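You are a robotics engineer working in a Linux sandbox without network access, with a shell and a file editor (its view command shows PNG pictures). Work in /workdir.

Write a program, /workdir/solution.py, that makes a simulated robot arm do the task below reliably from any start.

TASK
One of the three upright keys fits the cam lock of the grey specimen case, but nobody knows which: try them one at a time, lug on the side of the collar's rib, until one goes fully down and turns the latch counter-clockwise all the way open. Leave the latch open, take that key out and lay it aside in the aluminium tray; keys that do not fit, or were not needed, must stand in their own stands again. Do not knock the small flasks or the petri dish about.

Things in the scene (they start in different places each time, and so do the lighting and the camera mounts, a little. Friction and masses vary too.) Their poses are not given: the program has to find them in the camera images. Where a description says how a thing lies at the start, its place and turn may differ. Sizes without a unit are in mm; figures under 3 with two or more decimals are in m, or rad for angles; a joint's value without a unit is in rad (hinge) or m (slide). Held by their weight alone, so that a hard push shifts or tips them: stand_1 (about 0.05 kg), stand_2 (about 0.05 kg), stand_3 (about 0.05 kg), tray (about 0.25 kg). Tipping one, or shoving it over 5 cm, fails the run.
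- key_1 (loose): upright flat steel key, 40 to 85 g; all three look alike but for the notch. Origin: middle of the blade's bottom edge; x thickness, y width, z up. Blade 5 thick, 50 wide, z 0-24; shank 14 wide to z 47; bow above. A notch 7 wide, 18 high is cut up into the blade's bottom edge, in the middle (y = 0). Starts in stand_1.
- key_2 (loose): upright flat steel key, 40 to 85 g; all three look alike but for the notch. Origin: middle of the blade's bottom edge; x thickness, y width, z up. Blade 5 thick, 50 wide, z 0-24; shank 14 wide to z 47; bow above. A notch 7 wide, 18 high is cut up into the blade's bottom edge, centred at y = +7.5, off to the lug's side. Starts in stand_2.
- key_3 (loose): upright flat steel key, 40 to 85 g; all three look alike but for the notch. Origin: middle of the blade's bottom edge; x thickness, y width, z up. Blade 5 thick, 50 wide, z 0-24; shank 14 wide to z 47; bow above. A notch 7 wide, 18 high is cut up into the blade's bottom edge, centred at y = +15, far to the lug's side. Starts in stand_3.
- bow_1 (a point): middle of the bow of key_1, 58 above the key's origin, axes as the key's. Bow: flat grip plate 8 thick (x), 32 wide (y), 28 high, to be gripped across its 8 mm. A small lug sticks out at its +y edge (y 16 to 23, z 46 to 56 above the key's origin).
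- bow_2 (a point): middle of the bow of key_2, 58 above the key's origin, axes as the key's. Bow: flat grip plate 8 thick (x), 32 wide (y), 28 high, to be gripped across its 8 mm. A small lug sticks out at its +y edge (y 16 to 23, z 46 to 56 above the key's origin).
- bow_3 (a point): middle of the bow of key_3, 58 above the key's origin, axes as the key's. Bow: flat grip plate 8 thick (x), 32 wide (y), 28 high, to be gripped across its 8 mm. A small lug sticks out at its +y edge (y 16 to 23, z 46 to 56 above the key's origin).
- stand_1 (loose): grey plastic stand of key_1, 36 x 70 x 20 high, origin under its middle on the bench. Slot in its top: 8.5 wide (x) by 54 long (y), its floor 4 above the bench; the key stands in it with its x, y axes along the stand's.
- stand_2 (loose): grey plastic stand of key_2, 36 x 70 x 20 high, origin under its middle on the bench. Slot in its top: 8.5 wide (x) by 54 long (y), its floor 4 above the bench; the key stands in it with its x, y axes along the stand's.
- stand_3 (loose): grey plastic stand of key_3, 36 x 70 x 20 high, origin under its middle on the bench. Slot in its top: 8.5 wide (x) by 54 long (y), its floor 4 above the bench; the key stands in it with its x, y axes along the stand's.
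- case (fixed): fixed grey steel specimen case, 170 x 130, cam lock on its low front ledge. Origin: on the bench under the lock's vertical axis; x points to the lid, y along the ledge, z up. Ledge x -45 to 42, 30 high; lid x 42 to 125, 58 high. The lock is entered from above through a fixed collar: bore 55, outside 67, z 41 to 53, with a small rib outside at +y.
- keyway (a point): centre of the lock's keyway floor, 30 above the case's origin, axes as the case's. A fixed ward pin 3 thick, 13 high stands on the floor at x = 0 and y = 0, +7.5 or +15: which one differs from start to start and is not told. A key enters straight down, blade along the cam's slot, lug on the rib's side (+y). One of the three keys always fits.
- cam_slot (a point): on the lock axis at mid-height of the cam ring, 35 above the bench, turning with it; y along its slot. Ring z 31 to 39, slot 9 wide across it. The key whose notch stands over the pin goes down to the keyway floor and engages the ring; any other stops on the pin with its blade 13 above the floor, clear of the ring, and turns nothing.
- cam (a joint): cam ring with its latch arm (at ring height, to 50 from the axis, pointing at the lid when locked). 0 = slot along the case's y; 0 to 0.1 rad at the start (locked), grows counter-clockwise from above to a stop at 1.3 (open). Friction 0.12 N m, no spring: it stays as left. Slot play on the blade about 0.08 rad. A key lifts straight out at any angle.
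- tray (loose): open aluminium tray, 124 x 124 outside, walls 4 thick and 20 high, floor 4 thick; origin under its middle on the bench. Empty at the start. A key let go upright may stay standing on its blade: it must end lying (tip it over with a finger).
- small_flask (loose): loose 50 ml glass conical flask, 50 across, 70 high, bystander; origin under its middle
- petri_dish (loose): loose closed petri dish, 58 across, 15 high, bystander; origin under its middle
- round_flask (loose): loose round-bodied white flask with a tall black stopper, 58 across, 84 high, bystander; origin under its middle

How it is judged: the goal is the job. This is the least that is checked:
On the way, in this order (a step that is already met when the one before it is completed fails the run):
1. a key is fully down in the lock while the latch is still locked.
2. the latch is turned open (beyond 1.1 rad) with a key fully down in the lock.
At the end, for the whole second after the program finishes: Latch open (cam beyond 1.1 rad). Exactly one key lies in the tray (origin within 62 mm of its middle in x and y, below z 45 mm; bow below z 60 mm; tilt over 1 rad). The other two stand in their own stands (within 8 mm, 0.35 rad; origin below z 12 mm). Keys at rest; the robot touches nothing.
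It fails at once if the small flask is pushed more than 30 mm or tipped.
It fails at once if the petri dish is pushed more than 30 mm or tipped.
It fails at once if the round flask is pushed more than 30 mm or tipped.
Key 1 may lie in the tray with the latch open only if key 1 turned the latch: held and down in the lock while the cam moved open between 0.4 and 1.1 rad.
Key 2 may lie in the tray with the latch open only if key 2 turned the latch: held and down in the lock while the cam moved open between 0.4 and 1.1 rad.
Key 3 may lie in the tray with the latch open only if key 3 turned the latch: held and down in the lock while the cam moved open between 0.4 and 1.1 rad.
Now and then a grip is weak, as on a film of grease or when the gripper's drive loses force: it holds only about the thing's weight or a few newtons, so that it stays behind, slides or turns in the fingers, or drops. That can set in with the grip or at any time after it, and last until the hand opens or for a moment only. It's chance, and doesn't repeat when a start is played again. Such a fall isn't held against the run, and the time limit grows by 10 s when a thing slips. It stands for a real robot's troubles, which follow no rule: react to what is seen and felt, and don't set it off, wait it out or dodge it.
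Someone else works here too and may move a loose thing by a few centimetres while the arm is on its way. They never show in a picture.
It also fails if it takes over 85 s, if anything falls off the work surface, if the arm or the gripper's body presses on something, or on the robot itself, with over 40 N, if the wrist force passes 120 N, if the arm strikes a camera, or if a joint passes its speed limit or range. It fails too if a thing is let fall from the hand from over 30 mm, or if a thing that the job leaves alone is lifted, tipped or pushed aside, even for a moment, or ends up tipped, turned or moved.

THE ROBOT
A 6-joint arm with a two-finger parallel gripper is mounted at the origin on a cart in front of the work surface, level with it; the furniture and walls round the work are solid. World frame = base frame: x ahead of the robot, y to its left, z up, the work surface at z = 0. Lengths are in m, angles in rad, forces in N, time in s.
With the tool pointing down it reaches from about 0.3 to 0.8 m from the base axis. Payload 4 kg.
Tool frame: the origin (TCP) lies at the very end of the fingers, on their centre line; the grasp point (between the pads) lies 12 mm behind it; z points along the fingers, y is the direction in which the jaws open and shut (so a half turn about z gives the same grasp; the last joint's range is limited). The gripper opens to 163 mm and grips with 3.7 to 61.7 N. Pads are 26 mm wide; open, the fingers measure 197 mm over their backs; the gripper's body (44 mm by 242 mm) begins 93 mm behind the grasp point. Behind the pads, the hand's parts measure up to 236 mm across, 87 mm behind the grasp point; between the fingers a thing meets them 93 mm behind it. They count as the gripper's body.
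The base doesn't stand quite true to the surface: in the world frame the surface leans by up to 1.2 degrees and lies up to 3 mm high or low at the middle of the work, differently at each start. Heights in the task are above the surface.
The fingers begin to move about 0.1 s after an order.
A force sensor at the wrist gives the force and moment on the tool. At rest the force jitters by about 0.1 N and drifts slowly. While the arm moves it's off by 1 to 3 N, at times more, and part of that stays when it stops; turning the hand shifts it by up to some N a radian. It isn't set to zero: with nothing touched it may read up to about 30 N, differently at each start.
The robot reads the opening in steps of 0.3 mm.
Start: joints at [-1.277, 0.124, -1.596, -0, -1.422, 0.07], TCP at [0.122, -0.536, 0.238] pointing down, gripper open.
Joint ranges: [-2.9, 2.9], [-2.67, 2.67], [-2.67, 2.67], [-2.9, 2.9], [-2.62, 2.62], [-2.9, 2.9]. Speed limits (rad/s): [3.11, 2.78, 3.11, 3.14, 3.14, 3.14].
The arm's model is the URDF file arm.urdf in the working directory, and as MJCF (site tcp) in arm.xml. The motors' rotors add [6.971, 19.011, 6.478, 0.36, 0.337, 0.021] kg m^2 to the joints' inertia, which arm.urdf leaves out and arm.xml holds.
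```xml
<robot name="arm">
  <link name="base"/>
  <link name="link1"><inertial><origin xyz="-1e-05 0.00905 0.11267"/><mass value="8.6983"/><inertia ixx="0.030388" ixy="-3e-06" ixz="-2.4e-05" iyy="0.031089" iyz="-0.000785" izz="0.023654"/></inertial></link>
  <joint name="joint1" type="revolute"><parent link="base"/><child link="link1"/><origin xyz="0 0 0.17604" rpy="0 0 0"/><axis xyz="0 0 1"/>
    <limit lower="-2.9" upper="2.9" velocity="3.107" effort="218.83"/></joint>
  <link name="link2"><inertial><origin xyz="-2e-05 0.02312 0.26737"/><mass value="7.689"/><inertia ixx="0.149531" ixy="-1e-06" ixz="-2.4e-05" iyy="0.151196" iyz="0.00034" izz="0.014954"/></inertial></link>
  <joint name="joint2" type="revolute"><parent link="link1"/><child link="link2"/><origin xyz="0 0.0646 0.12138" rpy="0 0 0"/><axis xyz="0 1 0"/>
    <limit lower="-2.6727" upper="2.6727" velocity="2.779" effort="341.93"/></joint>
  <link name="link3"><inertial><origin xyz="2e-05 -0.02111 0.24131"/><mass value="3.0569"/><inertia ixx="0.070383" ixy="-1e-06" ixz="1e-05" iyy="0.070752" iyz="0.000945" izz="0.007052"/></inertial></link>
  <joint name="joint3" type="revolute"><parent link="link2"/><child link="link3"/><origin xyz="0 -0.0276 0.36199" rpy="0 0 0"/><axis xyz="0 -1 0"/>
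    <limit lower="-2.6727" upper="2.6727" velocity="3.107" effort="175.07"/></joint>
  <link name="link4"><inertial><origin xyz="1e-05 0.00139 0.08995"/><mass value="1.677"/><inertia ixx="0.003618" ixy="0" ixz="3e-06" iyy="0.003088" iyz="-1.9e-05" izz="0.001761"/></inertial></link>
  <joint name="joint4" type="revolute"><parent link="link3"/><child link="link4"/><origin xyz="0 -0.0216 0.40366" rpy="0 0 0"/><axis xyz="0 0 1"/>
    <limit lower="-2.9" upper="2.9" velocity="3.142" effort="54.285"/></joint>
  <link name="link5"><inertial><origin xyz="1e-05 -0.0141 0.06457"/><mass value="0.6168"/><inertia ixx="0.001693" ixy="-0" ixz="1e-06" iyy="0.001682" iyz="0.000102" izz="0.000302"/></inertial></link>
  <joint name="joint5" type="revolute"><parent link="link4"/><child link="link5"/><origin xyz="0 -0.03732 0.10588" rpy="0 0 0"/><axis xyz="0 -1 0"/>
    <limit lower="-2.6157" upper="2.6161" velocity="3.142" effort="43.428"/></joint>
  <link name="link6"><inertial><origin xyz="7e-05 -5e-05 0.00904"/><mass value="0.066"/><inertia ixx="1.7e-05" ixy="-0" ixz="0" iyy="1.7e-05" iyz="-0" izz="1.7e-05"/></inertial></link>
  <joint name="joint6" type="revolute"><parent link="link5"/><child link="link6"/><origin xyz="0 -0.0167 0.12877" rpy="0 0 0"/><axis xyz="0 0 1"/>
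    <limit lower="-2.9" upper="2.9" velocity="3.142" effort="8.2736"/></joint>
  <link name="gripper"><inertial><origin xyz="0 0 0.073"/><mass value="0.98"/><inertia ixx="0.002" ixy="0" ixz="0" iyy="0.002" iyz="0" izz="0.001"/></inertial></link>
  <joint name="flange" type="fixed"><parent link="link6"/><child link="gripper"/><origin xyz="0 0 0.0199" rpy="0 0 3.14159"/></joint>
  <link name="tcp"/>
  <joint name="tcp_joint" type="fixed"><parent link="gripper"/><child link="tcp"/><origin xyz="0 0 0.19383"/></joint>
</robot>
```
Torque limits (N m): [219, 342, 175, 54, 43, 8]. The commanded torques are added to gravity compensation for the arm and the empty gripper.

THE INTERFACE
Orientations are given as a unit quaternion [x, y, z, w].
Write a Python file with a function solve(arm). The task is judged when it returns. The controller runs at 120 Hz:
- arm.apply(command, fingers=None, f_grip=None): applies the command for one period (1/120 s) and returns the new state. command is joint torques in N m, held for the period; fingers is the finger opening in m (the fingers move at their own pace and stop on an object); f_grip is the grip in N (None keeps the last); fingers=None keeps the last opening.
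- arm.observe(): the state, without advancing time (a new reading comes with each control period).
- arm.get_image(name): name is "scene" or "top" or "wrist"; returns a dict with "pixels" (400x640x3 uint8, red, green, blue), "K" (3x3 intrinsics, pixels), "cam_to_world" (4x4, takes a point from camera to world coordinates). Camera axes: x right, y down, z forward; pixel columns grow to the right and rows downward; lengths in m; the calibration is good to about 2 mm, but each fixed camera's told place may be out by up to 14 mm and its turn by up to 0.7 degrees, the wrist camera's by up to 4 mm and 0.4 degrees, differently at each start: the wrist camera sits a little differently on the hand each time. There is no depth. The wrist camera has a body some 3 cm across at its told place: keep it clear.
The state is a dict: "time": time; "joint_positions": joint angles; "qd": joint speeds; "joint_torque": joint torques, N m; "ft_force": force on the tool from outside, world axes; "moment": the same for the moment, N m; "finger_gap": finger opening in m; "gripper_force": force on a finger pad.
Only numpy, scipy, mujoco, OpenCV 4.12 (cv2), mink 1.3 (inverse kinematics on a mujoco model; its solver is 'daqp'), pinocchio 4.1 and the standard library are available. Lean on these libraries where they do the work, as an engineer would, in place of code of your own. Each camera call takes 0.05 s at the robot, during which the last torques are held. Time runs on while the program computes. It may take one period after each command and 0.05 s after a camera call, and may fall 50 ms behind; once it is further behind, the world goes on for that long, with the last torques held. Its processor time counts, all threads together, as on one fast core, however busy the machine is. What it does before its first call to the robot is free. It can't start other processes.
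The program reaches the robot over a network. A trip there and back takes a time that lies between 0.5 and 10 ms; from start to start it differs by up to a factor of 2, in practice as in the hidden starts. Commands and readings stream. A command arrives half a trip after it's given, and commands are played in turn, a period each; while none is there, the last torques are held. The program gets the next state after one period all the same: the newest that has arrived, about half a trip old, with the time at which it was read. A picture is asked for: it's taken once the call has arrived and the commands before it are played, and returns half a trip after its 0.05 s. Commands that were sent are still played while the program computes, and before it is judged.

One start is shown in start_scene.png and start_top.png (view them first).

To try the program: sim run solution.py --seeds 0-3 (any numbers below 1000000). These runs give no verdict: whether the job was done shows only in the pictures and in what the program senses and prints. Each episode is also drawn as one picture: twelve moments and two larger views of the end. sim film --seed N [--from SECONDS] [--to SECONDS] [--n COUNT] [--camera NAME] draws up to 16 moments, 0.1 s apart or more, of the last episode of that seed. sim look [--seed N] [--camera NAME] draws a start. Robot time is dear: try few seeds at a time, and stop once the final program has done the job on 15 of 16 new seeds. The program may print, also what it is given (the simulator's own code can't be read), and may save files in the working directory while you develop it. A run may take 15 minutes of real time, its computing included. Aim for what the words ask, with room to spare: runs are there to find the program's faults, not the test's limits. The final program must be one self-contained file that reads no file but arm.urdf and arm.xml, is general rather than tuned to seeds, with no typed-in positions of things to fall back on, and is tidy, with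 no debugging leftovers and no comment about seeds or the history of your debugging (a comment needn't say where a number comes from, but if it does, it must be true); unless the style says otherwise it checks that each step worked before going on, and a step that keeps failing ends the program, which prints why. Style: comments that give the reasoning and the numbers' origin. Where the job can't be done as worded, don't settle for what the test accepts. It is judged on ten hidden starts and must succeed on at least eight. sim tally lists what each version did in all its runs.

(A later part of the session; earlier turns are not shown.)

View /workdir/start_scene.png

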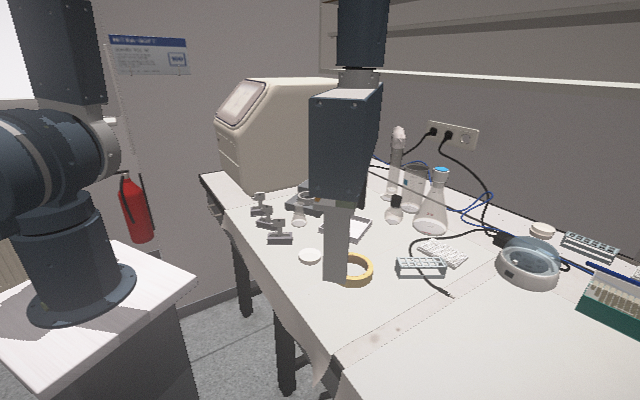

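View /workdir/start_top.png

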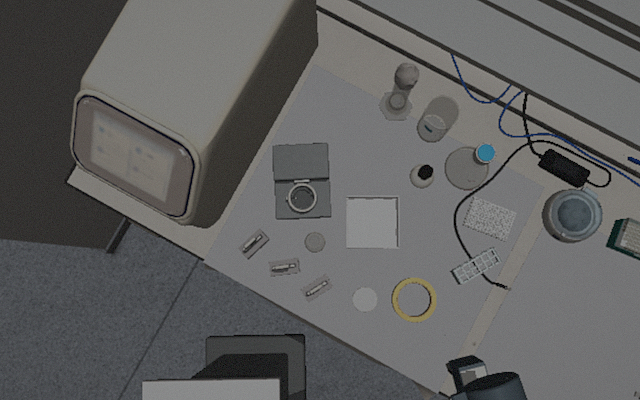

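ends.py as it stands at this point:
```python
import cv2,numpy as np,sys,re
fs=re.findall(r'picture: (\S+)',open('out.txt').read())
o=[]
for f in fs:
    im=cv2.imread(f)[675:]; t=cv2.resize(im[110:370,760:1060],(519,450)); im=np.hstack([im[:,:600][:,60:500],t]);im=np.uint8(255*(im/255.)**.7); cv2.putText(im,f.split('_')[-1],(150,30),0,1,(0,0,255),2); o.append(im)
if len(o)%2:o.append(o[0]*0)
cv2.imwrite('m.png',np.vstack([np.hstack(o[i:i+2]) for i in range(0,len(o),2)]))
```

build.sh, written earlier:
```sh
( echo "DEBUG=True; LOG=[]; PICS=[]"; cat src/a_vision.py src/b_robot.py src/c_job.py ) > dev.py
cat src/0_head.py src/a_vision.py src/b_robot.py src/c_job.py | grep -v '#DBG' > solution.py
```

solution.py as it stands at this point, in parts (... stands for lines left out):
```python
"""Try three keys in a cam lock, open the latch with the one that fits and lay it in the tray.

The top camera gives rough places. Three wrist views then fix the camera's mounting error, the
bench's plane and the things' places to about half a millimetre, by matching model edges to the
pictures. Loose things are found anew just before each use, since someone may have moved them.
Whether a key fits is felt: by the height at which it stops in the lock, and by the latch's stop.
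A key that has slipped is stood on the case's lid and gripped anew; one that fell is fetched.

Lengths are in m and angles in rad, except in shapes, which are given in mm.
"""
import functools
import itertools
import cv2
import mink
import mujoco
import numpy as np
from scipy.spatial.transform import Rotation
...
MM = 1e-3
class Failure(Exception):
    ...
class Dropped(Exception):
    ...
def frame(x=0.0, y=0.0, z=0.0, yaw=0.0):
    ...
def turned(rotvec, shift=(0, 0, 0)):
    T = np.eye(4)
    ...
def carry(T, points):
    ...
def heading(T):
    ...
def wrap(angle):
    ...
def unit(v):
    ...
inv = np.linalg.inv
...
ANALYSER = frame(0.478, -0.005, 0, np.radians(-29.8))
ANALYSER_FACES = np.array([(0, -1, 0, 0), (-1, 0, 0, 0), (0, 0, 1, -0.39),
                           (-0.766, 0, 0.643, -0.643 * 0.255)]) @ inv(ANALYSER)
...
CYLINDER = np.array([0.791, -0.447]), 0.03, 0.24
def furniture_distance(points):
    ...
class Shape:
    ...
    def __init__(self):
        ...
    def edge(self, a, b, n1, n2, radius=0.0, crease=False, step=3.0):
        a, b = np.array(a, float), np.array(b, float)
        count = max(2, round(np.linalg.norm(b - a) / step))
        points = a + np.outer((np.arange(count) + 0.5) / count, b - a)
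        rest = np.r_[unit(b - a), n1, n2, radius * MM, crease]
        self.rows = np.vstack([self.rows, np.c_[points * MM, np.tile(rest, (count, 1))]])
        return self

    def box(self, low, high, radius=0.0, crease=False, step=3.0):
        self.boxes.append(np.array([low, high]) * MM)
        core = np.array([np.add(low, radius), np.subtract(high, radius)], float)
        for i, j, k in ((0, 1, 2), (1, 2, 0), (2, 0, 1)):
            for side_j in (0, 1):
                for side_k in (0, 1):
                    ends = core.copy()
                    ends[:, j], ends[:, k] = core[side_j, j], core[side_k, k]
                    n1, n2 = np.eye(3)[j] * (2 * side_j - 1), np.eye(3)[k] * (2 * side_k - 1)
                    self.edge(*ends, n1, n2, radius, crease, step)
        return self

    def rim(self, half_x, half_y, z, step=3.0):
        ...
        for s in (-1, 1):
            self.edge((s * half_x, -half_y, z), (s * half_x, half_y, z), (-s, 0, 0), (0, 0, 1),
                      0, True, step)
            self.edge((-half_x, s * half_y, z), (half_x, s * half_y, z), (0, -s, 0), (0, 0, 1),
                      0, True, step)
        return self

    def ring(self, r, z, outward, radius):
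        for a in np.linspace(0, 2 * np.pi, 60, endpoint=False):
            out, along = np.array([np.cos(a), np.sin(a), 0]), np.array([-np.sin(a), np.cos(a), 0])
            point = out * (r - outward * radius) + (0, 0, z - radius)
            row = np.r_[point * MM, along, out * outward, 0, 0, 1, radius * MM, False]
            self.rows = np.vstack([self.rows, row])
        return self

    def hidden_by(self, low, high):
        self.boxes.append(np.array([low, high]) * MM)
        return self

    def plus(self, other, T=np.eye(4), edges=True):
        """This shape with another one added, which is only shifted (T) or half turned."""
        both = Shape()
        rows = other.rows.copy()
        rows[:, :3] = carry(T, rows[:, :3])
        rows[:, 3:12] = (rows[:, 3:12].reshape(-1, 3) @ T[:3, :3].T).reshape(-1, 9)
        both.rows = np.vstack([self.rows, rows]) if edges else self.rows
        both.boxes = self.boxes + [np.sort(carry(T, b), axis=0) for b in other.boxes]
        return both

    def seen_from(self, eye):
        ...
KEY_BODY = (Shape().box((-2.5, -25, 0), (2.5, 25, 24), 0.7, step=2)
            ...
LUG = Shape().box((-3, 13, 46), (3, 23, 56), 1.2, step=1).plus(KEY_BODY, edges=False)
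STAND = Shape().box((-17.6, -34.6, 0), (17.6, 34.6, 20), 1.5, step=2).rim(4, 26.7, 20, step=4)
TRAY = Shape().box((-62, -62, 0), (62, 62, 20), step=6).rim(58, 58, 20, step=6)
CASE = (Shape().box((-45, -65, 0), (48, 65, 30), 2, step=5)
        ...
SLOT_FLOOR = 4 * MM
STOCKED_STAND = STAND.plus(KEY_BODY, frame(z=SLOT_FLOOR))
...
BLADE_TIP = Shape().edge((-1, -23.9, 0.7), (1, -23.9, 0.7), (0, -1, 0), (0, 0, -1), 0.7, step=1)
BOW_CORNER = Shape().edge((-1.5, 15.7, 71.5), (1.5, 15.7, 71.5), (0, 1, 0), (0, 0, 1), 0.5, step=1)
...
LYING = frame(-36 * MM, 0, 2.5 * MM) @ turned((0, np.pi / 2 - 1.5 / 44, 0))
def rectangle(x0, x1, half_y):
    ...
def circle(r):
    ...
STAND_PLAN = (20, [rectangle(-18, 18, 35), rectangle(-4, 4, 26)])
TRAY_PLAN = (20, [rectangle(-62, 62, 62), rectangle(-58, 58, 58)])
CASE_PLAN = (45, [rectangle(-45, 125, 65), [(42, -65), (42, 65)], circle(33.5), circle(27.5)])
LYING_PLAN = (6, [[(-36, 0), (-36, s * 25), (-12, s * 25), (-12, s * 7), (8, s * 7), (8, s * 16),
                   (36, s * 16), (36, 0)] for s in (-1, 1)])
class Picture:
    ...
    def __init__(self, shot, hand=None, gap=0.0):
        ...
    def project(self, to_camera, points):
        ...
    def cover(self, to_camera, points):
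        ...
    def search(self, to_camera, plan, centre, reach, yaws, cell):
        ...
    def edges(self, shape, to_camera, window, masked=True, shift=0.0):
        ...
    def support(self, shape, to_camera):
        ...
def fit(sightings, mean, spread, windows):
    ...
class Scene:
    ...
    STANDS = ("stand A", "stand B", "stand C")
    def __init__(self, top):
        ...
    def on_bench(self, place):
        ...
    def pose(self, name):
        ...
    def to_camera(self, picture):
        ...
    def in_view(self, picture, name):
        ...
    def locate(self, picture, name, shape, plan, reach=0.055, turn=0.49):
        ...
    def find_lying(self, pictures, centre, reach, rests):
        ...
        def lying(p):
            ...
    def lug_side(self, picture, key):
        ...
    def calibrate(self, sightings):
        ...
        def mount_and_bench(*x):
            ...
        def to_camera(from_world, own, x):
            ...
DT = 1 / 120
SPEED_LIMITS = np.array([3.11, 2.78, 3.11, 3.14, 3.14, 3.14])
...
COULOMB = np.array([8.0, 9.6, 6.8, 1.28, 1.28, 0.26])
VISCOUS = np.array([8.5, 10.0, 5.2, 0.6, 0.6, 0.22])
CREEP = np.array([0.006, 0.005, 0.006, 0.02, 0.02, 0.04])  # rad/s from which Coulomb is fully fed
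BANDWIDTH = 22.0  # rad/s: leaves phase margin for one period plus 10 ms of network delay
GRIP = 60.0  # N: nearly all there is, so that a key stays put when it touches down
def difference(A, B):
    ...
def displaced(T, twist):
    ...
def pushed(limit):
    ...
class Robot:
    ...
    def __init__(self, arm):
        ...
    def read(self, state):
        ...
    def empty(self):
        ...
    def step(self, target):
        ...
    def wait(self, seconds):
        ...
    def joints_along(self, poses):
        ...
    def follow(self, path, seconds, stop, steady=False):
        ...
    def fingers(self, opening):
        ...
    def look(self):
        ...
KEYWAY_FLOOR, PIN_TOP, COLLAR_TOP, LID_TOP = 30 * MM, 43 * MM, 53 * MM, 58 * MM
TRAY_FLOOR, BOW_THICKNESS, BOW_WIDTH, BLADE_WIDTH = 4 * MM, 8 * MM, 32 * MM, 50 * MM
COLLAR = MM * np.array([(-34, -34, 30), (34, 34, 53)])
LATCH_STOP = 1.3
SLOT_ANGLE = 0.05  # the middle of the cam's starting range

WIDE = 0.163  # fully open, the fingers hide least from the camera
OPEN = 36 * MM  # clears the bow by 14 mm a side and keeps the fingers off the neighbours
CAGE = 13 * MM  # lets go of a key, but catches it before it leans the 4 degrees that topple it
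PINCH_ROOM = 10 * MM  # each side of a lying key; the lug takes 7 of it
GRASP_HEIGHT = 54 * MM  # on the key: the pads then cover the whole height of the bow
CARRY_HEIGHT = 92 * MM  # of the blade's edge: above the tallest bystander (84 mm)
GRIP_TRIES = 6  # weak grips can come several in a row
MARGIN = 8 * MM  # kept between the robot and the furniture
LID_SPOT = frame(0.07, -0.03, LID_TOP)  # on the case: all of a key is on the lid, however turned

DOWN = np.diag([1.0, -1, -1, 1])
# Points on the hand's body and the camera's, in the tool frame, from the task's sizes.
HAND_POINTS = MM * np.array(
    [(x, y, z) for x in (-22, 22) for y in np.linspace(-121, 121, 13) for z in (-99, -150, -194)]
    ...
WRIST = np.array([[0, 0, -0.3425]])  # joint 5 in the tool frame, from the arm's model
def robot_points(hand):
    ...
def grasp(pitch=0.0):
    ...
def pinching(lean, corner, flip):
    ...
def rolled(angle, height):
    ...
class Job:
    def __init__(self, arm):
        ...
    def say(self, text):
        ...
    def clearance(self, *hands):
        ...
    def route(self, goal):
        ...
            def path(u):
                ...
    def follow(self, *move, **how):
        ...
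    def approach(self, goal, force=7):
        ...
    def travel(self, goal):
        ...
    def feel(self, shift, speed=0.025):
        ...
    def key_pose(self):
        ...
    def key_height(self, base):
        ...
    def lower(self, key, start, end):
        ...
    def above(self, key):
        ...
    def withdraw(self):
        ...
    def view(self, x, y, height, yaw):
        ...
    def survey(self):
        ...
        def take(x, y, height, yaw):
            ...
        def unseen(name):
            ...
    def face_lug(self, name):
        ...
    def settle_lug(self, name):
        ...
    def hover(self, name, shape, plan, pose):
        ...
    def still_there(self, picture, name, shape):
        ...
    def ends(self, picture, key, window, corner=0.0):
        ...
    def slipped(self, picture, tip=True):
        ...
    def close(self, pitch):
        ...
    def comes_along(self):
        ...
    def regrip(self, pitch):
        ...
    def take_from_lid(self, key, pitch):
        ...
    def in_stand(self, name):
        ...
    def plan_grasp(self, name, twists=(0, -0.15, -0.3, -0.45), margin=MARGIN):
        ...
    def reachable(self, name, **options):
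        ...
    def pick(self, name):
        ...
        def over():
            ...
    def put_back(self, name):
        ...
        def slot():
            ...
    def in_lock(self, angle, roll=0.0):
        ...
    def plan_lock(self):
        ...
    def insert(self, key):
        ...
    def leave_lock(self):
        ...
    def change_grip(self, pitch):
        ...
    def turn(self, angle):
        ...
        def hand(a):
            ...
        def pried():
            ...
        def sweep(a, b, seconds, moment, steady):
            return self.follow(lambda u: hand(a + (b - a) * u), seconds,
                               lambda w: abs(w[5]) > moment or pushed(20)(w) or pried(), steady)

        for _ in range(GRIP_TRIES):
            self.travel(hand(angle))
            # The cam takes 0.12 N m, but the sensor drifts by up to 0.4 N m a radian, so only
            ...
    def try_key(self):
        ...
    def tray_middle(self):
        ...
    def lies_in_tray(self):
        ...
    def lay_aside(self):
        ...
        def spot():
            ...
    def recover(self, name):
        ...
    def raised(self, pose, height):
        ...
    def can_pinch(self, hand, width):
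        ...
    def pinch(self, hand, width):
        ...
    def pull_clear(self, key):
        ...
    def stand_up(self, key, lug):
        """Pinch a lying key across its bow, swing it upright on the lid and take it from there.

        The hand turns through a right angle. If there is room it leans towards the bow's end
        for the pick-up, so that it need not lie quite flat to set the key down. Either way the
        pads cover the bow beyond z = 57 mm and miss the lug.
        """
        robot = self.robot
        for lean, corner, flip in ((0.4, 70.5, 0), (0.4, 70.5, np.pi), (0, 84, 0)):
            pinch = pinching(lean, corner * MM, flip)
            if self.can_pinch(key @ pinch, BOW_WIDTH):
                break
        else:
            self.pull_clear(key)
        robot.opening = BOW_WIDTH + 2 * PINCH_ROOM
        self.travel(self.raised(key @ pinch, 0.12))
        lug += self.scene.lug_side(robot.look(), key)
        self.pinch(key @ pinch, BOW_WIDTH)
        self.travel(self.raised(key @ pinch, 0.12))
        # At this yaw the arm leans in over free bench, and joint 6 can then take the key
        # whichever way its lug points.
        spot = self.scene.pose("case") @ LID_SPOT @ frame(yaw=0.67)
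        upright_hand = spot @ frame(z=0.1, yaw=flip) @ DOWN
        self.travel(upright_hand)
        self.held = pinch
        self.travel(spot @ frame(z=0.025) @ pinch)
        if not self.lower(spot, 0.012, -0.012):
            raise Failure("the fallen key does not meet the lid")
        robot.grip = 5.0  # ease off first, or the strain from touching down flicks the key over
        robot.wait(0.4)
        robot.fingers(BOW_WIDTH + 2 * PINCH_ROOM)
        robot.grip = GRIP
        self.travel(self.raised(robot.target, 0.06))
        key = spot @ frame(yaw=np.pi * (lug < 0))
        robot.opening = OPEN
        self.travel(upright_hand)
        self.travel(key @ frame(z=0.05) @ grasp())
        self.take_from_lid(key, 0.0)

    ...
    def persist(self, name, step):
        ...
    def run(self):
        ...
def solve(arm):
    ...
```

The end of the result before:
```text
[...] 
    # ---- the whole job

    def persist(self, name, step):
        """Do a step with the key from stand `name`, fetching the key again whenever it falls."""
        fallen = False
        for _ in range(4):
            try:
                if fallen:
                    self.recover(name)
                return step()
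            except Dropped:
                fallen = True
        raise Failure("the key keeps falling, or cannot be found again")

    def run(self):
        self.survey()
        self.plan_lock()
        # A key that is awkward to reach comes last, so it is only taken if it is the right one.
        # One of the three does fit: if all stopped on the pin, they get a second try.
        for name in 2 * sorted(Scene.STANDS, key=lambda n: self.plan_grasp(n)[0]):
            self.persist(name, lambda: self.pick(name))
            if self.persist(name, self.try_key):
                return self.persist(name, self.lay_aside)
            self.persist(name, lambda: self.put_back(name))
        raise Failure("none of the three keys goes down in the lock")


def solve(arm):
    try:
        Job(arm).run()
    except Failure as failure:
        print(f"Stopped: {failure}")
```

```bash
cd /workdir; python - <<'E'
s=open('/workdir/src/a_vision.py').read()
i=s.index('    def hidden_by'); j=s.index('    def plus'); s=s[:i]+s[j:]
s=s.replace("def box(self, low, high, radius=0.0, crease=False, step=3.0)","def box(self, low, high, radius=0.0, step=3.0)").replace("self.edge(*ends, n1, n2, radius, crease, step)","self.edge(*ends, n1, n2, radius, step=step)")
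s=s.replace('"""This shape with another one added, which is only shifted (T) or half turned."""','"""This shape with another one added at the shift T; without `edges` it only hides."""')
s=s.replace('''        rows[:, 3:12] = (rows[:, 3:12].reshape(-1, 3) @ T[:3, :3].T).reshape(-1, 9)
''','').replace("[np.sort(carry(T, b), axis=0) for b in other.boxes]","[carry(T, box) for box in other.boxes]")
s=s.replace('''    def ring(self, r, z, outward, radius):
''','''    def ring(self, r, z, outward, radius):
        """The upper edge of a round wall that faces outward (1) or inward (-1)."""
''')
open('/workdir/src/a_vision.py','w').write(s)
s=open('/workdir/src/c_job.py').read()
s=s.replace("CARRY_HEIGHT = 92","CARRY_HEIGHT = 100").replace("but the sensor drifts by up to 0.4 N m a radian, so only","but the sensor can drift by 0.4 N m a radian, so only")
s=s.replace('''        pads cover the bow beyond z = 57 mm and miss the lug.
''','''        pads cover the bow beyond z = 57 mm and miss the lug. `lug` is as Scene.lug_side gives it.
''')
open('/workdir/src/c_job.py','w').write(s)
s=open('/workdir/src/0_head.py').read()
s=s.replace("to about half a millimetre","to about a millimetre")
open('/workdir/src/0_head.py','w').write(s)
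E
sh build.sh; awk 'length>100{print FILENAME": "FNR}' solution.py; grep -c "DEBUG\|DBG" solution.py; sim run solution.py --seeds 100-107 | tee out.txt; python ends.py
```

View /workdir/m.png

```text
0
seed 100: ran (20.26 s, 1.06 s of it while the program computed)
  peaks (forces smoothed over 0.04 s; joint_speed as a share of its limit): {'wrist_N': 6.58, 'joint_speed': 0.74}
  printed:
      4.4 s  taking the key from stand A
     13.7 s  the key went down and turned the latch to its stop
     18.9 s  the key lies in the tray
seed 101: ran (20.73 s, 1.15 s of it while the program computed)
  peaks (forces smoothed over 0.04 s; joint_speed as a share of its limit): {'wrist_N': 4.5, 'joint_speed': 0.75}
  printed:
      4.6 s  taking the key from stand A
     14.2 s  the key went down and turned the latch to its stop
     19.4 s  the key lies in the tray
seed 102: ran (42.52 s, 1.31 s of it while the program computed)
  peaks (forces smoothed over 0.04 s; joint_speed as a share of its limit): {'wrist_N': 6.93, 'joint_speed': 0.75}; upsets: ['tray was moved 26 mm at 5.3 s']
  printed:
      4.8 s  taking the key from stand A
     10.7 s  the key stops on the ward pin
     14.4 s  the key is back in stand A
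     14.4 s  taking the key from stand C
     20.3 s  the key stops on the ward pin
     24.1 s  the key is back in stand C
     24.1 s  taking the key from stand B
     33.2 s  the key went down and turned the latch to its stop
     33.6 s  the grip is weak or the key has slid
     41.1 s  the key lies in the tray
seed 103: ran (20.29 s, 1.22 s of it while the program computed)
  peaks (forces smoothed over 0.04 s; joint_speed as a share of its limit): {'wrist_N': 6.79, 'joint_speed': 0.75}; upsets: ['tray was moved 18 mm at 4.9 s']
  printed:
      4.6 s  taking the key from stand A
     13.3 s  the key went down and turned the latch to its stop
     18.9 s  the key lies in the tray
seed 104: ran (48.1 s, 1.23 s of it while the program computed)
  peaks (forces smoothed over 0.04 s; joint_speed as a share of its limit): {'wrist_N': 8.44, 'joint_speed': 0.75}
  printed:
      4.7 s  taking the key from stand A
     11.5 s  the key stops on the ward pin
     15.5 s  the key is back in stand A
     15.5 s  taking the key from stand C
     21.3 s  the key stops on the ward pin
     22.2 s  standing the key on the lid to grip it anew
     31.2 s  the key is back in stand C
     31.2 s  taking the key from stand B
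     41.1 s  the key went down and turned the latch to its stop
     46.7 s  the key lies in the tray
seed 105: ran (54.5 s, 1.19 s of it while the program computed)
  peaks (forces smoothed over 0.04 s; joint_speed as a share of its limit): {'wrist_N': 7.82, 'joint_speed': 0.75}; upsets: ['tray was moved 29 mm at 21.1 s']
  printed:
      4.6 s  taking the key from stand A
      9.6 s  standing the key on the lid to grip it anew
     16.8 s  the key stops on the ward pin
     20.5 s  the key is back in stand A
     20.5 s  taking the key from stand B
     25.9 s  the grip is weak or the key has slid
     27.3 s  the grip is weak or the key has slid
     28.7 s  the grip is weak or the key has slid
     29.5 s  standing the key on the lid to grip it anew
     36.0 s  the key stops on the ward pin
     39.9 s  the key is back in stand B
     39.9 s  taking the key from stand C
     47.4 s  the key went down and turned the latch to its stop
     53.1 s  the key lies in the tray
seed 106: ran (28.62 s, 1.23 s of it while the program computed)
  peaks (forces smoothed over 0.04 s; joint_speed as a share of its limit): {'wrist_N': 6.21, 'joint_speed': 0.75}
  printed:
      4.6 s  taking the key from stand A
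     10.6 s  the key stops on the ward pin
     14.4 s  the key is back in stand A
     14.4 s  taking the key from stand C
     22.0 s  the key went down and turned the latch to its stop
     27.3 s  the key lies in the tray
seed 107: ran (35.57 s, 1.24 s of it while the program computed)
  peaks (forces smoothed over 0.04 s; joint_speed as a share of its limit): {'wrist_N': 8.46, 'joint_speed': 0.74}
  printed:
      4.4 s  taking the key from stand A
      8.5 s  standing the key on the lid to grip it anew
     15.6 s  the key stops on the ward pin
     19.3 s  the key is back in stand A
     19.3 s  taking the key from stand B
     26.8 s  the key went down and turned the latch to its stop
     27.2 s  the grip is weak or the key has slid
     34.2 s  the key lies in the tray
seed 100 drawn, picture: /workdir/pics/film_38_100.png
seed 101 drawn, picture: /workdir/pics/film_38_101.png
seed 102 drawn, picture: /workdir/pics/film_38_102.png
seed 103 drawn, picture: /workdir/pics/film_38_103.png
seed 104 drawn, picture: /workdir/pics/film_38_104.png
seed 105 drawn, picture: /workdir/pics/film_38_105.png
seed 106 drawn, picture: /workdir/pics/film_38_106.png
seed 107 drawn, picture: /workdir/pics/film_38_107.png
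8 run
```

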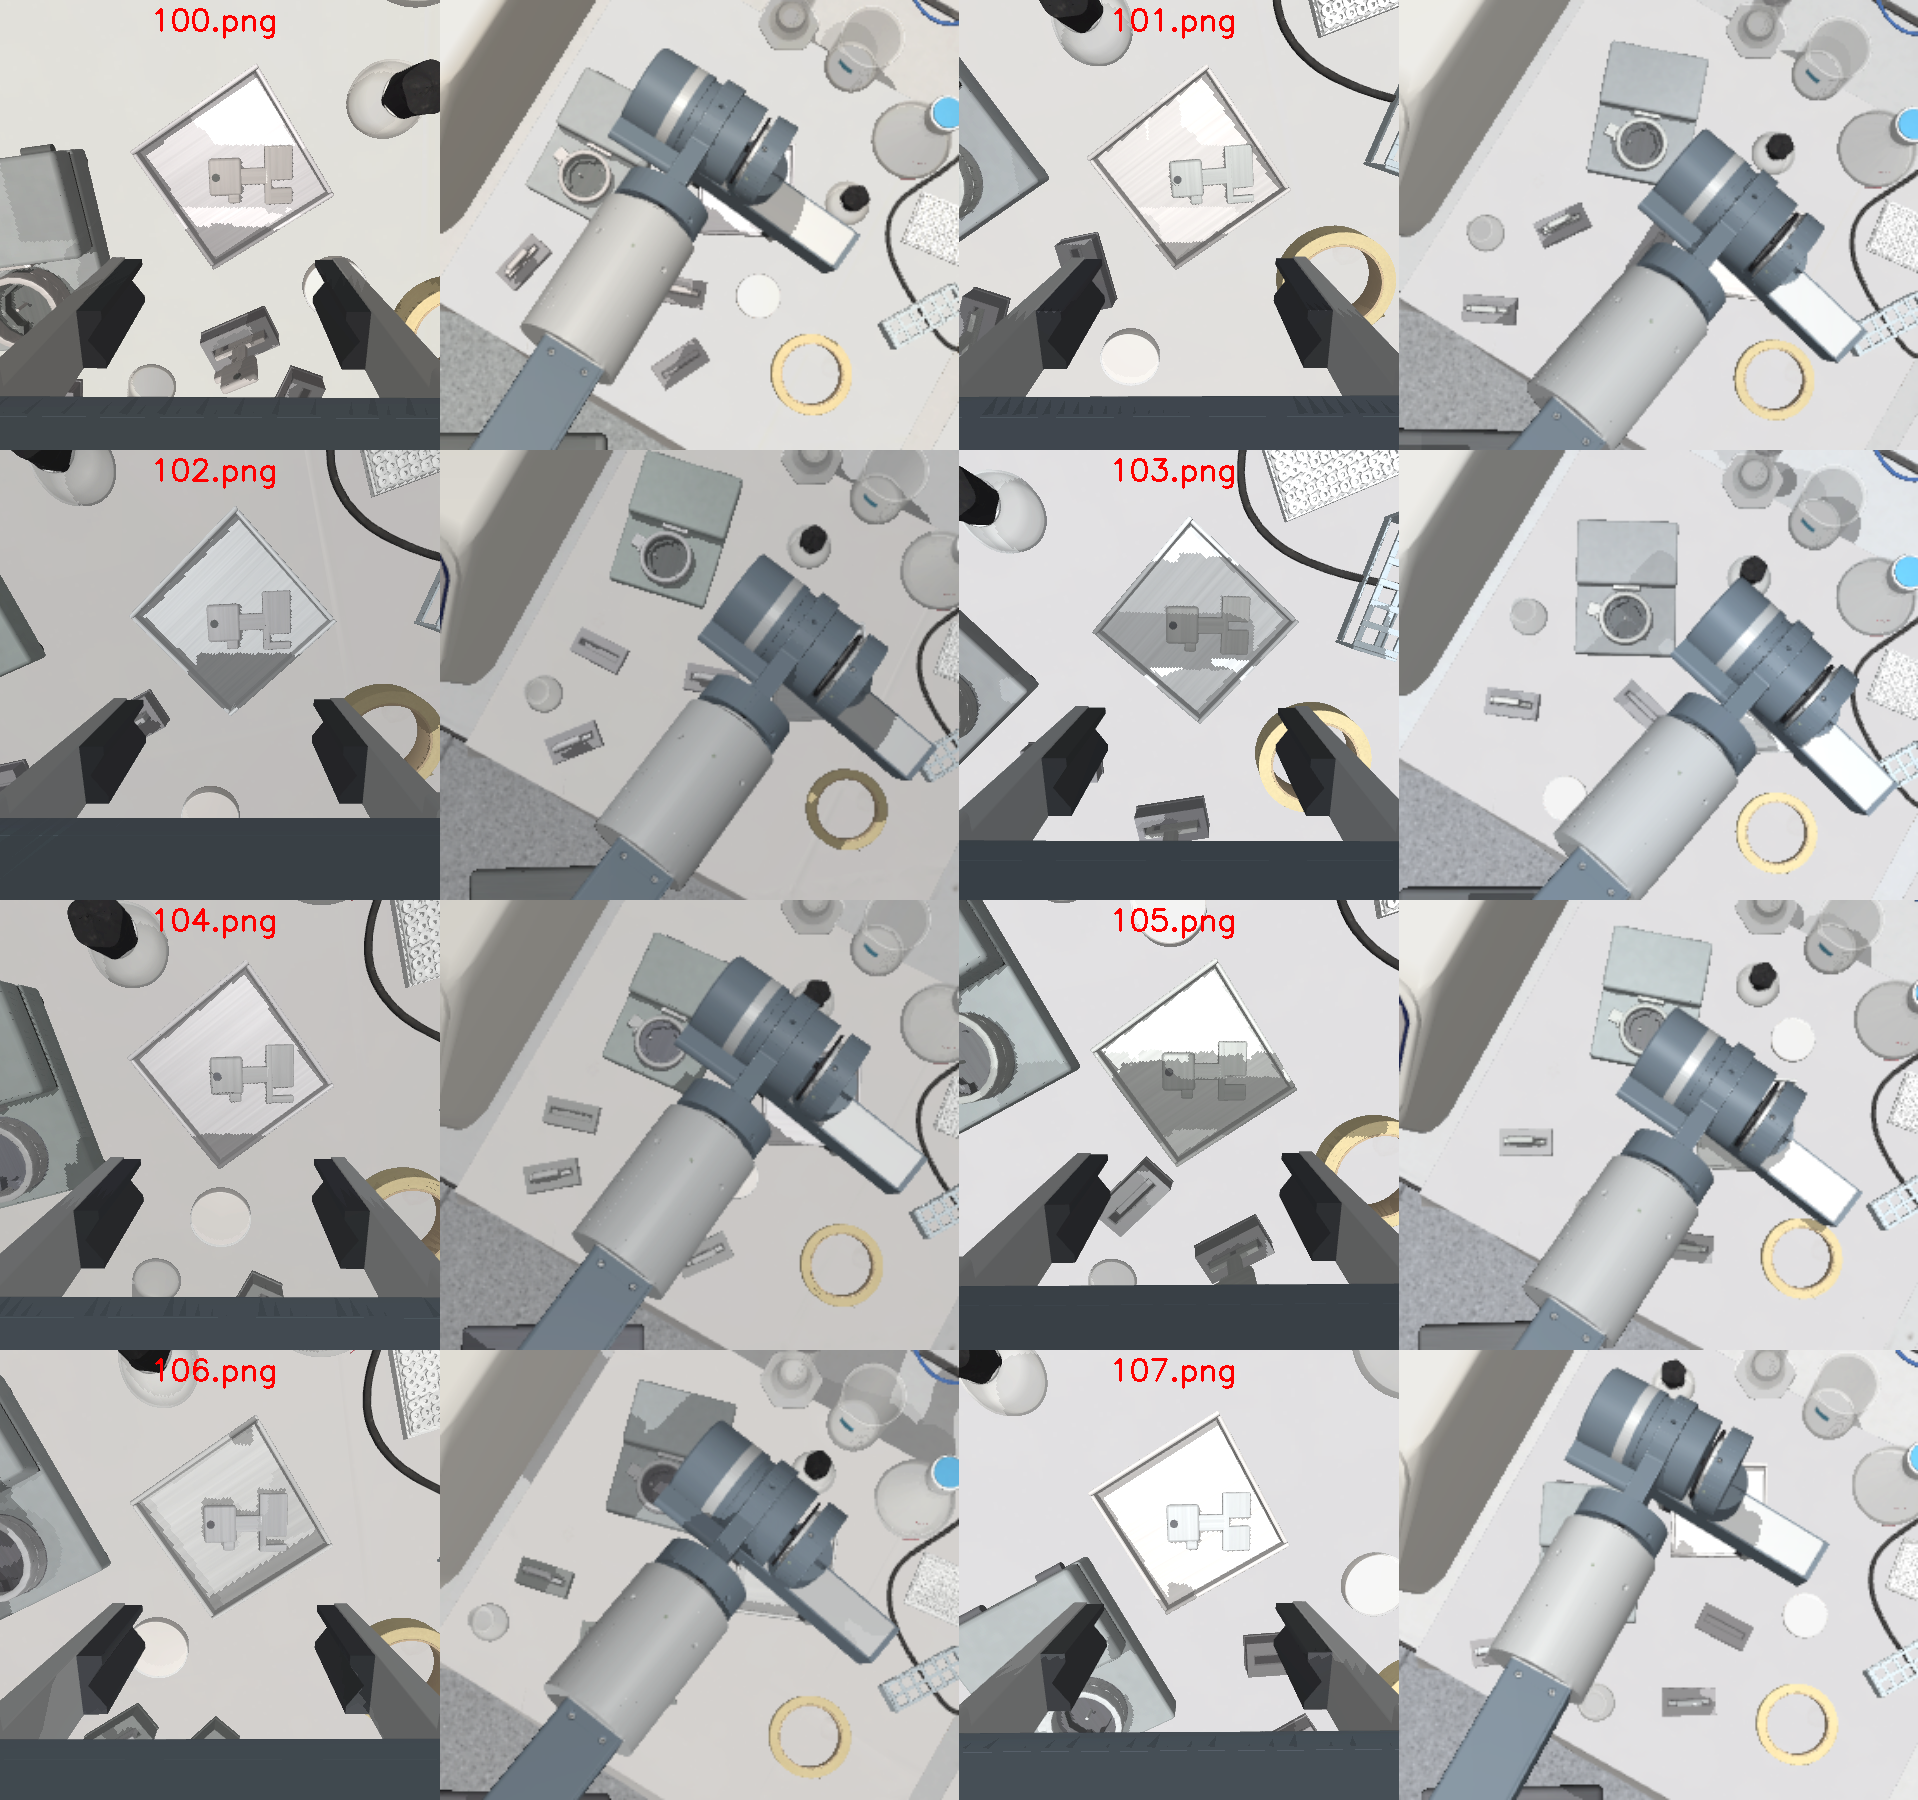

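```bash
cd /workdir && cp out.txt out_100_107.txt; sim run solution.py --seeds 108-115 | tee out.txt; python ends.py
```

```text
seed 108: ran (20.2 s, 1.25 s of it while the program computed)
  peaks (forces smoothed over 0.04 s; joint_speed as a share of its limit): {'wrist_N': 5.5, 'joint_speed': 0.74}; upsets: ['tray was moved 27 mm at 4.3 s']
  printed:
      4.6 s  taking the key from stand B
     13.2 s  the key went down and turned the latch to its stop
     18.8 s  the key lies in the tray
seed 109: ran (38.54 s, 1.11 s of it while the program computed)
  peaks (forces smoothed over 0.04 s; joint_speed as a share of its limit): {'wrist_N': 6.83, 'joint_speed': 0.75}
  printed:
      4.4 s  taking the key from stand A
     10.7 s  the key stops on the ward pin
     14.5 s  the key is back in stand A
     14.5 s  taking the key from stand B
     20.4 s  the key stops on the ward pin
     24.4 s  the key is back in stand B
     24.4 s  taking the key from stand C
     32.1 s  the key went down and turned the latch to its stop
     37.2 s  the key lies in the tray
seed 110: ran (19.42 s, 1.03 s of it while the program computed)
  peaks (forces smoothed over 0.04 s; joint_speed as a share of its limit): {'wrist_N': 8.29, 'joint_speed': 0.74}
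  printed:
      4.3 s  taking the key from stand A
     12.9 s  the key went down and turned the latch to its stop
     18.1 s  the key lies in the tray
seed 111: ran (28.87 s, 1.14 s of it while the program computed)
  peaks (forces smoothed over 0.04 s; joint_speed as a share of its limit): {'wrist_N': 6.16, 'joint_speed': 0.74}
  printed:
      4.5 s  taking the key from stand A
     10.5 s  the key stops on the ward pin
     14.3 s  the key is back in stand A
     14.3 s  taking the key from stand B
     22.3 s  the key went down and turned the latch to its stop
     27.5 s  the key lies in the tray
seed 112: ran (29.27 s, 1.23 s of it while the program computed)
  peaks (forces smoothed over 0.04 s; joint_speed as a share of its limit): {'wrist_N': 6.34, 'joint_speed': 0.75}
  printed:
      4.7 s  taking the key from stand A
     11.1 s  the key stops on the ward pin
     14.9 s  the key is back in stand A
     14.9 s  taking the key from stand B
     22.6 s  the key went down and turned the latch to its stop
     27.9 s  the key lies in the tray
seed 113: ran (39.02 s, 1.21 s of it while the program computed)
  peaks (forces smoothed over 0.04 s; joint_speed as a share of its limit): {'wrist_N': 7.42, 'joint_speed': 0.74}
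  printed:
      4.5 s  taking the key from stand A
     10.6 s  the key stops on the ward pin
     14.5 s  the key is back in stand A
     14.5 s  taking the key from stand B
     21.0 s  the key stops on the ward pin
     24.7 s  the key is back in stand B
     24.7 s  taking the key from stand C
     32.5 s  the key went down and turned the latch to its stop
     37.6 s  the key lies in the tray
seed 114: ran (18.89 s, 1.18 s of it while the program computed)
  peaks (forces smoothed over 0.04 s; joint_speed as a share of its limit): {'wrist_N': 6.1, 'joint_speed': 0.75}
  printed:
      4.6 s  taking the key from stand A
     12.3 s  the key went down and turned the latch to its stop
     17.5 s  the key lies in the tray
seed 115: ran (40.67 s, 1.18 s of it while the program computed)
  peaks (forces smoothed over 0.04 s; joint_speed as a share of its limit): {'wrist_N': 5.75, 'joint_speed': 0.74}
  printed:
      4.7 s  taking the key from stand C
     10.8 s  standing the key on the lid to grip it anew
     17.9 s  standing the key on the lid to grip it anew
     25.0 s  standing the key on the lid to grip it anew
     34.0 s  the key went down and turned the latch to its stop
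     39.3 s  the key lies in the tray
seed 108 drawn, picture: /workdir/pics/film_46_108.png
seed 109 drawn, picture: /workdir/pics/film_46_109.png
seed 110 drawn, picture: /workdir/pics/film_46_110.png
seed 111 drawn, picture: /workdir/pics/film_46_111.png
seed 112 drawn, picture: /workdir/pics/film_46_112.png
seed 113 drawn, picture: /workdir/pics/film_46_113.png
seed 114 drawn, picture: /workdir/pics/film_46_114.png
seed 115 drawn, picture: /workdir/pics/film_46_115.png
8 run
```

View /workdir/m.png

```bash
cd /workdir && sim tally | tail -60; cat out_100_107.txt | grep -v drawn; grep -n -i "seed\|DBG\|debug\|pickle\|open(" solution.py; wc -l solution.py
```

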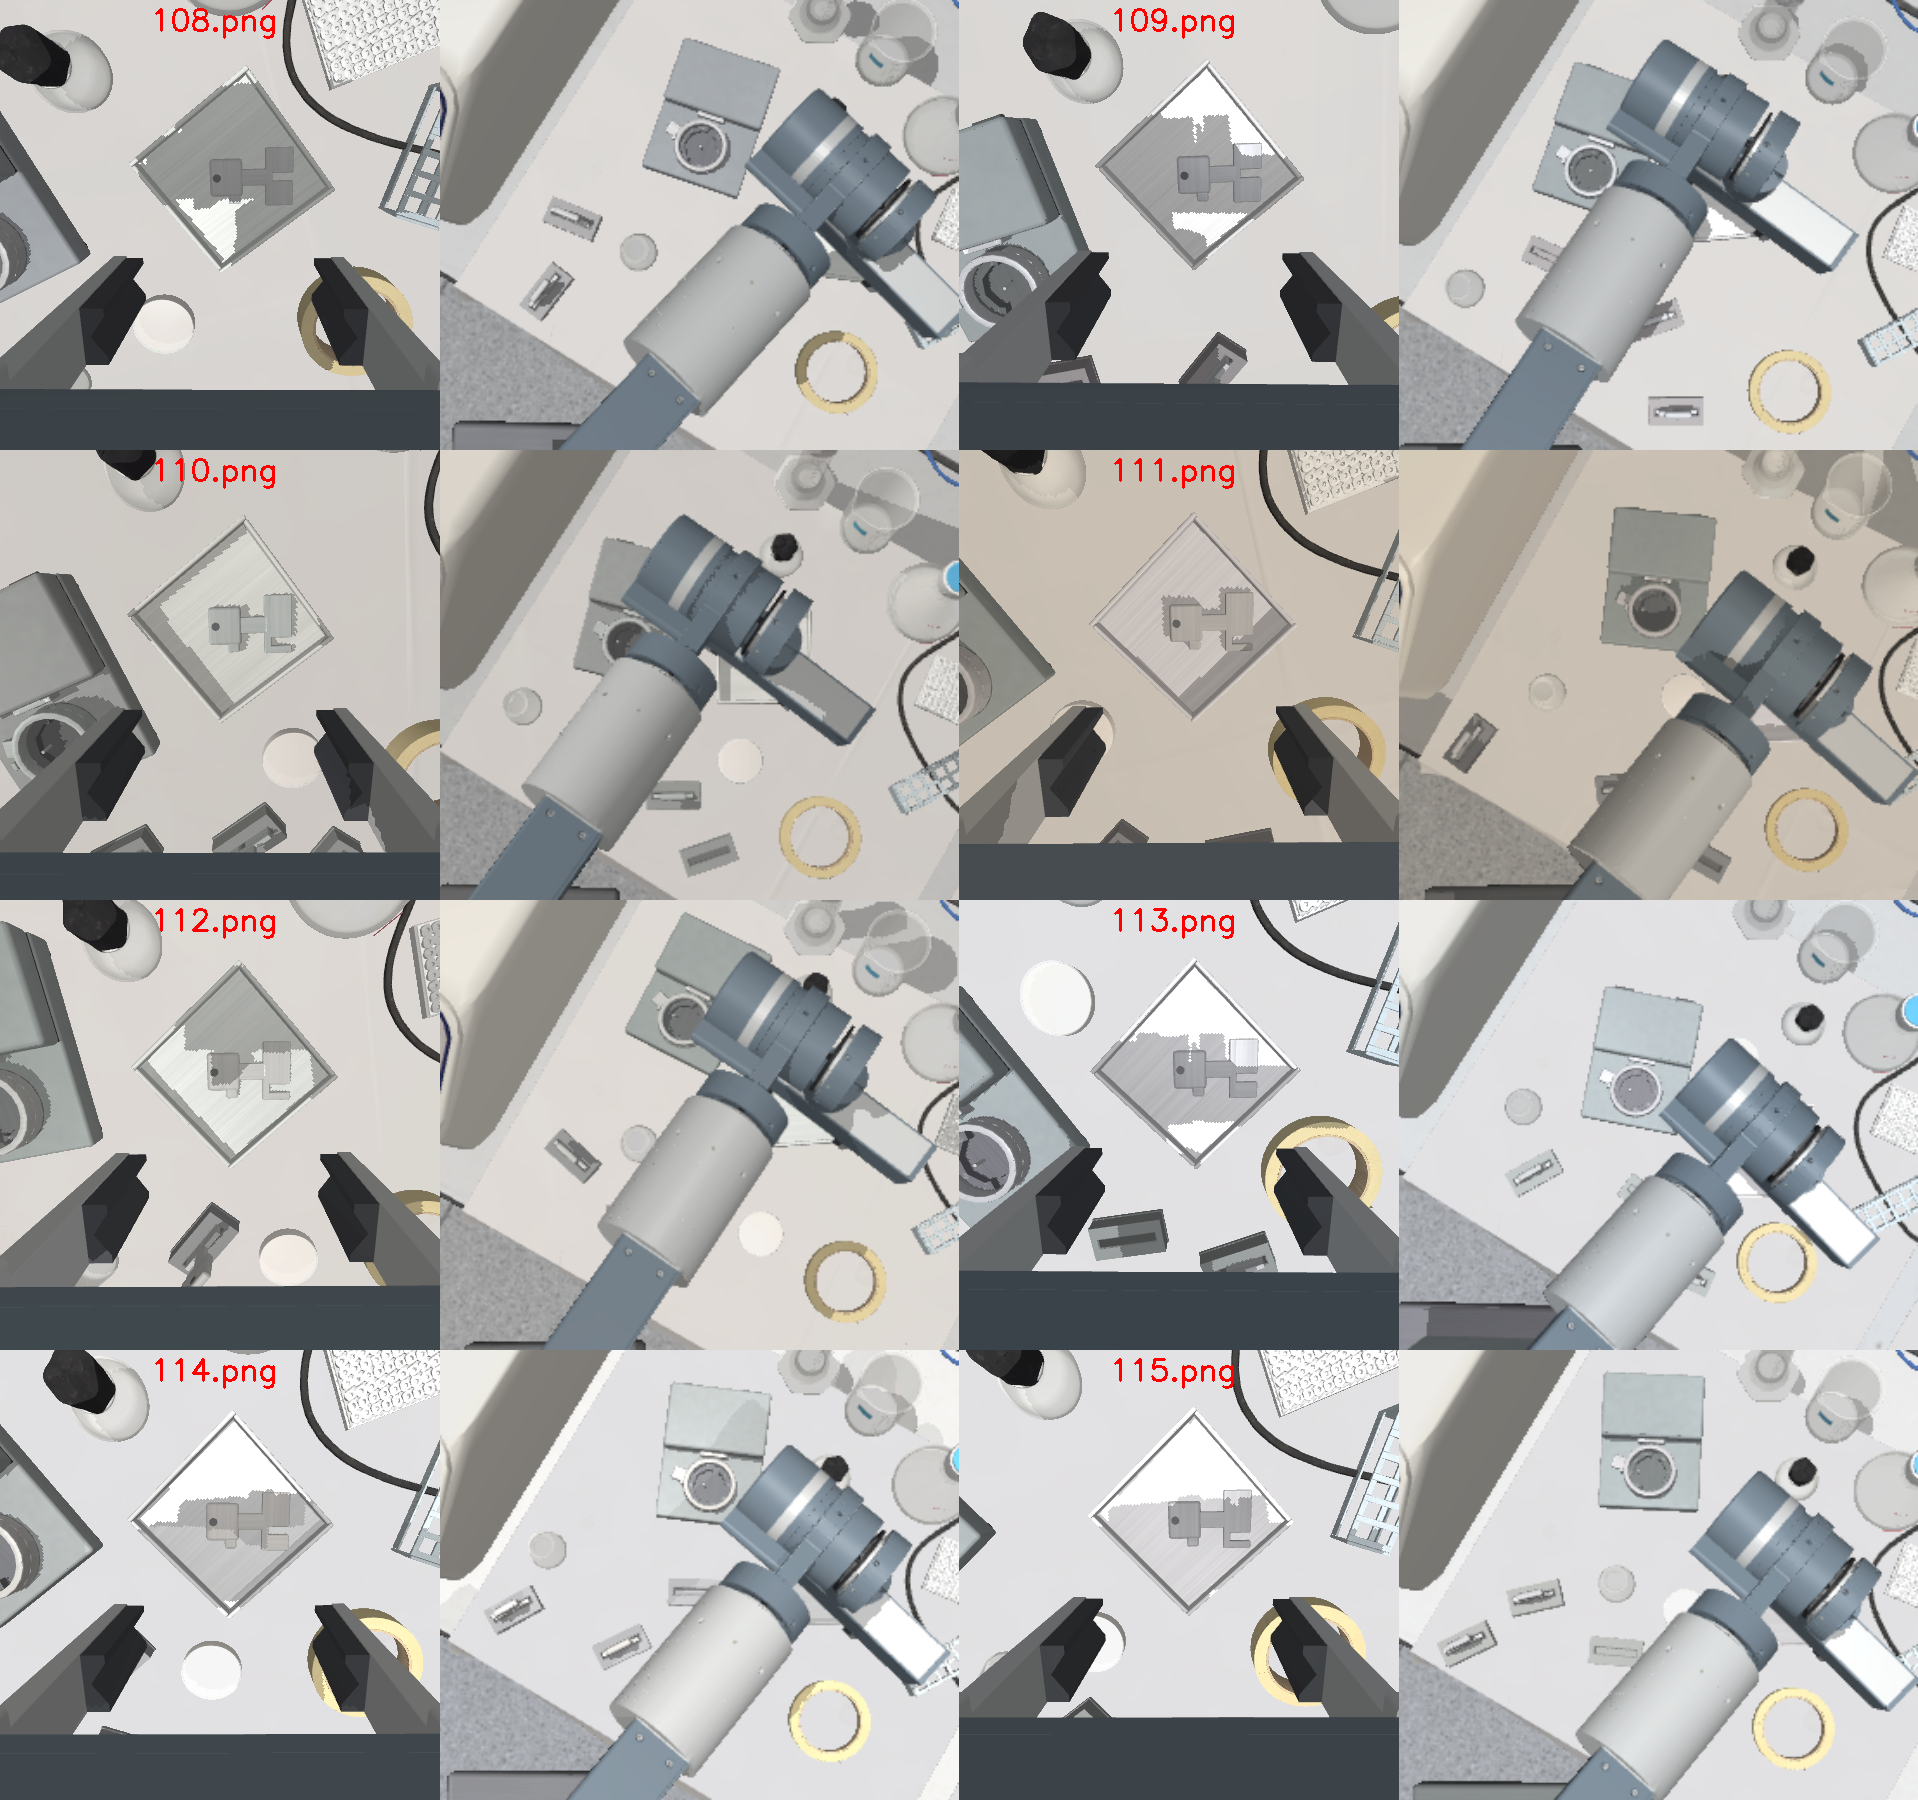

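```text
versions 1-5: 8 runs
version 6, dev.py: 4 runs, on seeds 10-13; peak wrist force 7 N, highest fall 1 mm, largest shift of a thing to be left alone 0 mm
version 7, dev.py: 4 runs, on seeds 17,20,28,31; peak wrist force 29 N, highest fall 1 mm, largest shift of a thing to be left alone 0 mm
version 8, probe.py: 1 runs, on seeds 10; peak wrist force 2 N, highest fall 0 mm, largest shift of a thing to be left alone 0 mm
version 9, dev.py: 3 runs, on seeds 17,28,31; peak wrist force 6 N, highest fall 1 mm, largest shift of a thing to be left alone 0 mm
version 10, probe.py: 1 runs, on seeds 10; peak wrist force 7 N, highest fall 2 mm, largest shift of a thing to be left alone 0 mm
version 11, probe.py: 1 runs, on seeds 10; peak wrist force 7 N, highest fall 12 mm, largest shift of a thing to be left alone 0 mm
version 12, probe.py: 1 runs, on seeds 10; peak wrist force 4 N, highest fall 17 mm, largest shift of a thing to be left alone 0 mm
version 13, probe.py: 1 runs, on seeds 10; peak wrist force 50 N, highest fall 66 mm, largest shift of a thing to be left alone 0 mm
version 14, probe.py: 1 runs, on seeds 10; peak wrist force 9 N, highest fall 16 mm, largest shift of a thing to be left alone 0 mm
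version 15, probe.py: 1 runs, on seeds 10; peak wrist force 14 N, highest fall 2 mm, largest shift of a thing to be left alone 0 mm
version 16, dev.py: 4 runs, on seeds 15,24,29,39; peak wrist force 8 N, highest fall 1 mm, largest shift of a thing to be left alone 0 mm
version 17, solution.py as it stands: 16 runs, on seeds 100-115; peak wrist force 8 N, highest fall 2 mm, largest shift of a thing to be left alone 0 mm
seed 100: ran (20.26 s, 1.06 s of it while the program computed)
  peaks (forces smoothed over 0.04 s; joint_speed as a share of its limit): {'wrist_N': 6.58, 'joint_speed': 0.74}
  printed:
      4.4 s  taking the key from stand A
     13.7 s  the key went down and turned the latch to its stop
     18.9 s  the key lies in the tray
seed 101: ran (20.73 s, 1.15 s of it while the program computed)
  peaks (forces smoothed over 0.04 s; joint_speed as a share of its limit): {'wrist_N': 4.5, 'joint_speed': 0.75}
  printed:
      4.6 s  taking the key from stand A
     14.2 s  the key went down and turned the latch to its stop
     19.4 s  the key lies in the tray
seed 102: ran (42.52 s, 1.31 s of it while the program computed)
  peaks (forces smoothed over 0.04 s; joint_speed as a share of its limit): {'wrist_N': 6.93, 'joint_speed': 0.75}; upsets: ['tray was moved 26 mm at 5.3 s']
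  printed:
      4.8 s  taking the key from stand A
     10.7 s  the key stops on the ward pin
     14.4 s  the key is back in stand A
     14.4 s  taking the key from stand C
     20.3 s  the key stops on the ward pin
     24.1 s  the key is back in stand C
     24.1 s  taking the key from stand B
     33.2 s  the key went down and turned the latch to its stop
     33.6 s  the grip is weak or the key has slid
     41.1 s  the key lies in the tray
seed 103: ran (20.29 s, 1.22 s of it while the program computed)
  peaks (forces smoothed over 0.04 s; joint_speed as a share of its limit): {'wrist_N': 6.79, 'joint_speed': 0.75}; upsets: ['tray was moved 18 mm at 4.9 s']
  printed:
      4.6 s  taking the key from stand A
     13.3 s  the key went down and turned the latch to its stop
     18.9 s  the key lies in the tray
seed 104: ran (48.1 s, 1.23 s of it while the program computed)
  peaks (forces smoothed over 0.04 s; joint_speed as a share of its limit): {'wrist_N': 8.44, 'joint_speed': 0.75}
  printed:
      4.7 s  taking the key from stand A
     11.5 s  the key stops on the ward pin
     15.5 s  the key is back in stand A
     15.5 s  taking the key from stand C
     21.3 s  the key stops on the ward pin
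     22.2 s  standing the key on the lid to grip it anew
     31.2 s  the key is back in stand C
     31.2 s  taking the key from stand B
     41.1 s  the key went down and turned the latch to its stop
     46.7 s  the key lies in the tray
seed 105: ran (54.5 s, 1.19 s of it while the program computed)
  peaks (forces smoothed over 0.04 s; joint_speed as a share of its limit): {'wrist_N': 7.82, 'joint_speed': 0.75}; upsets: ['tray was moved 29 mm at 21.1 s']
  printed:
      4.6 s  taking the key from stand A
      9.6 s  standing the key on the lid to grip it anew
     16.8 s  the key stops on the ward pin
     20.5 s  the key is back in stand A
     20.5 s  taking the key from stand B
     25.9 s  the grip is weak or the key has slid
     27.3 s  the grip is weak or the key has slid
     28.7 s  the grip is weak or the key has slid
     29.5 s  standing the key on the lid to grip it anew
     36.0 s  the key stops on the ward pin
     39.9 s  the key is back in stand B
     39.9 s  taking the key from stand C
     47.4 s  the key went down and turned the latch to its stop
     53.1 s  the key lies in the tray
seed 106: ran (28.62 s, 1.23 s of it while the program computed)
  peaks (forces smoothed over 0.04 s; joint_speed as a share of its limit): {'wrist_N': 6.21, 'joint_speed': 0.75}
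  printed:
      4.6 s  taking the key from stand A
     10.6 s  the key stops on the ward pin
     14.4 s  the key is back in stand A
     14.4 s  taking the key from stand C
     22.0 s  the key went down and turned the latch to its stop
     27.3 s  the key lies in the tray
seed 107: ran (35.57 s, 1.24 s of it while the program computed)
  peaks (forces smoothed over 0.04 s; joint_speed as a share of its limit): {'wrist_N': 8.46, 'joint_speed': 0.74}
  printed:
      4.4 s  taking the key from stand A
      8.5 s  standing the key on the lid to grip it anew
     15.6 s  the key stops on the ward pin
     19.3 s  the key is back in stand A
     19.3 s  taking the key from stand B
     26.8 s  the key went down and turned the latch to its stop
     27.2 s  the grip is weak or the key has slid
     34.2 s  the key lies in the tray
8 run
1324 solution.py
```

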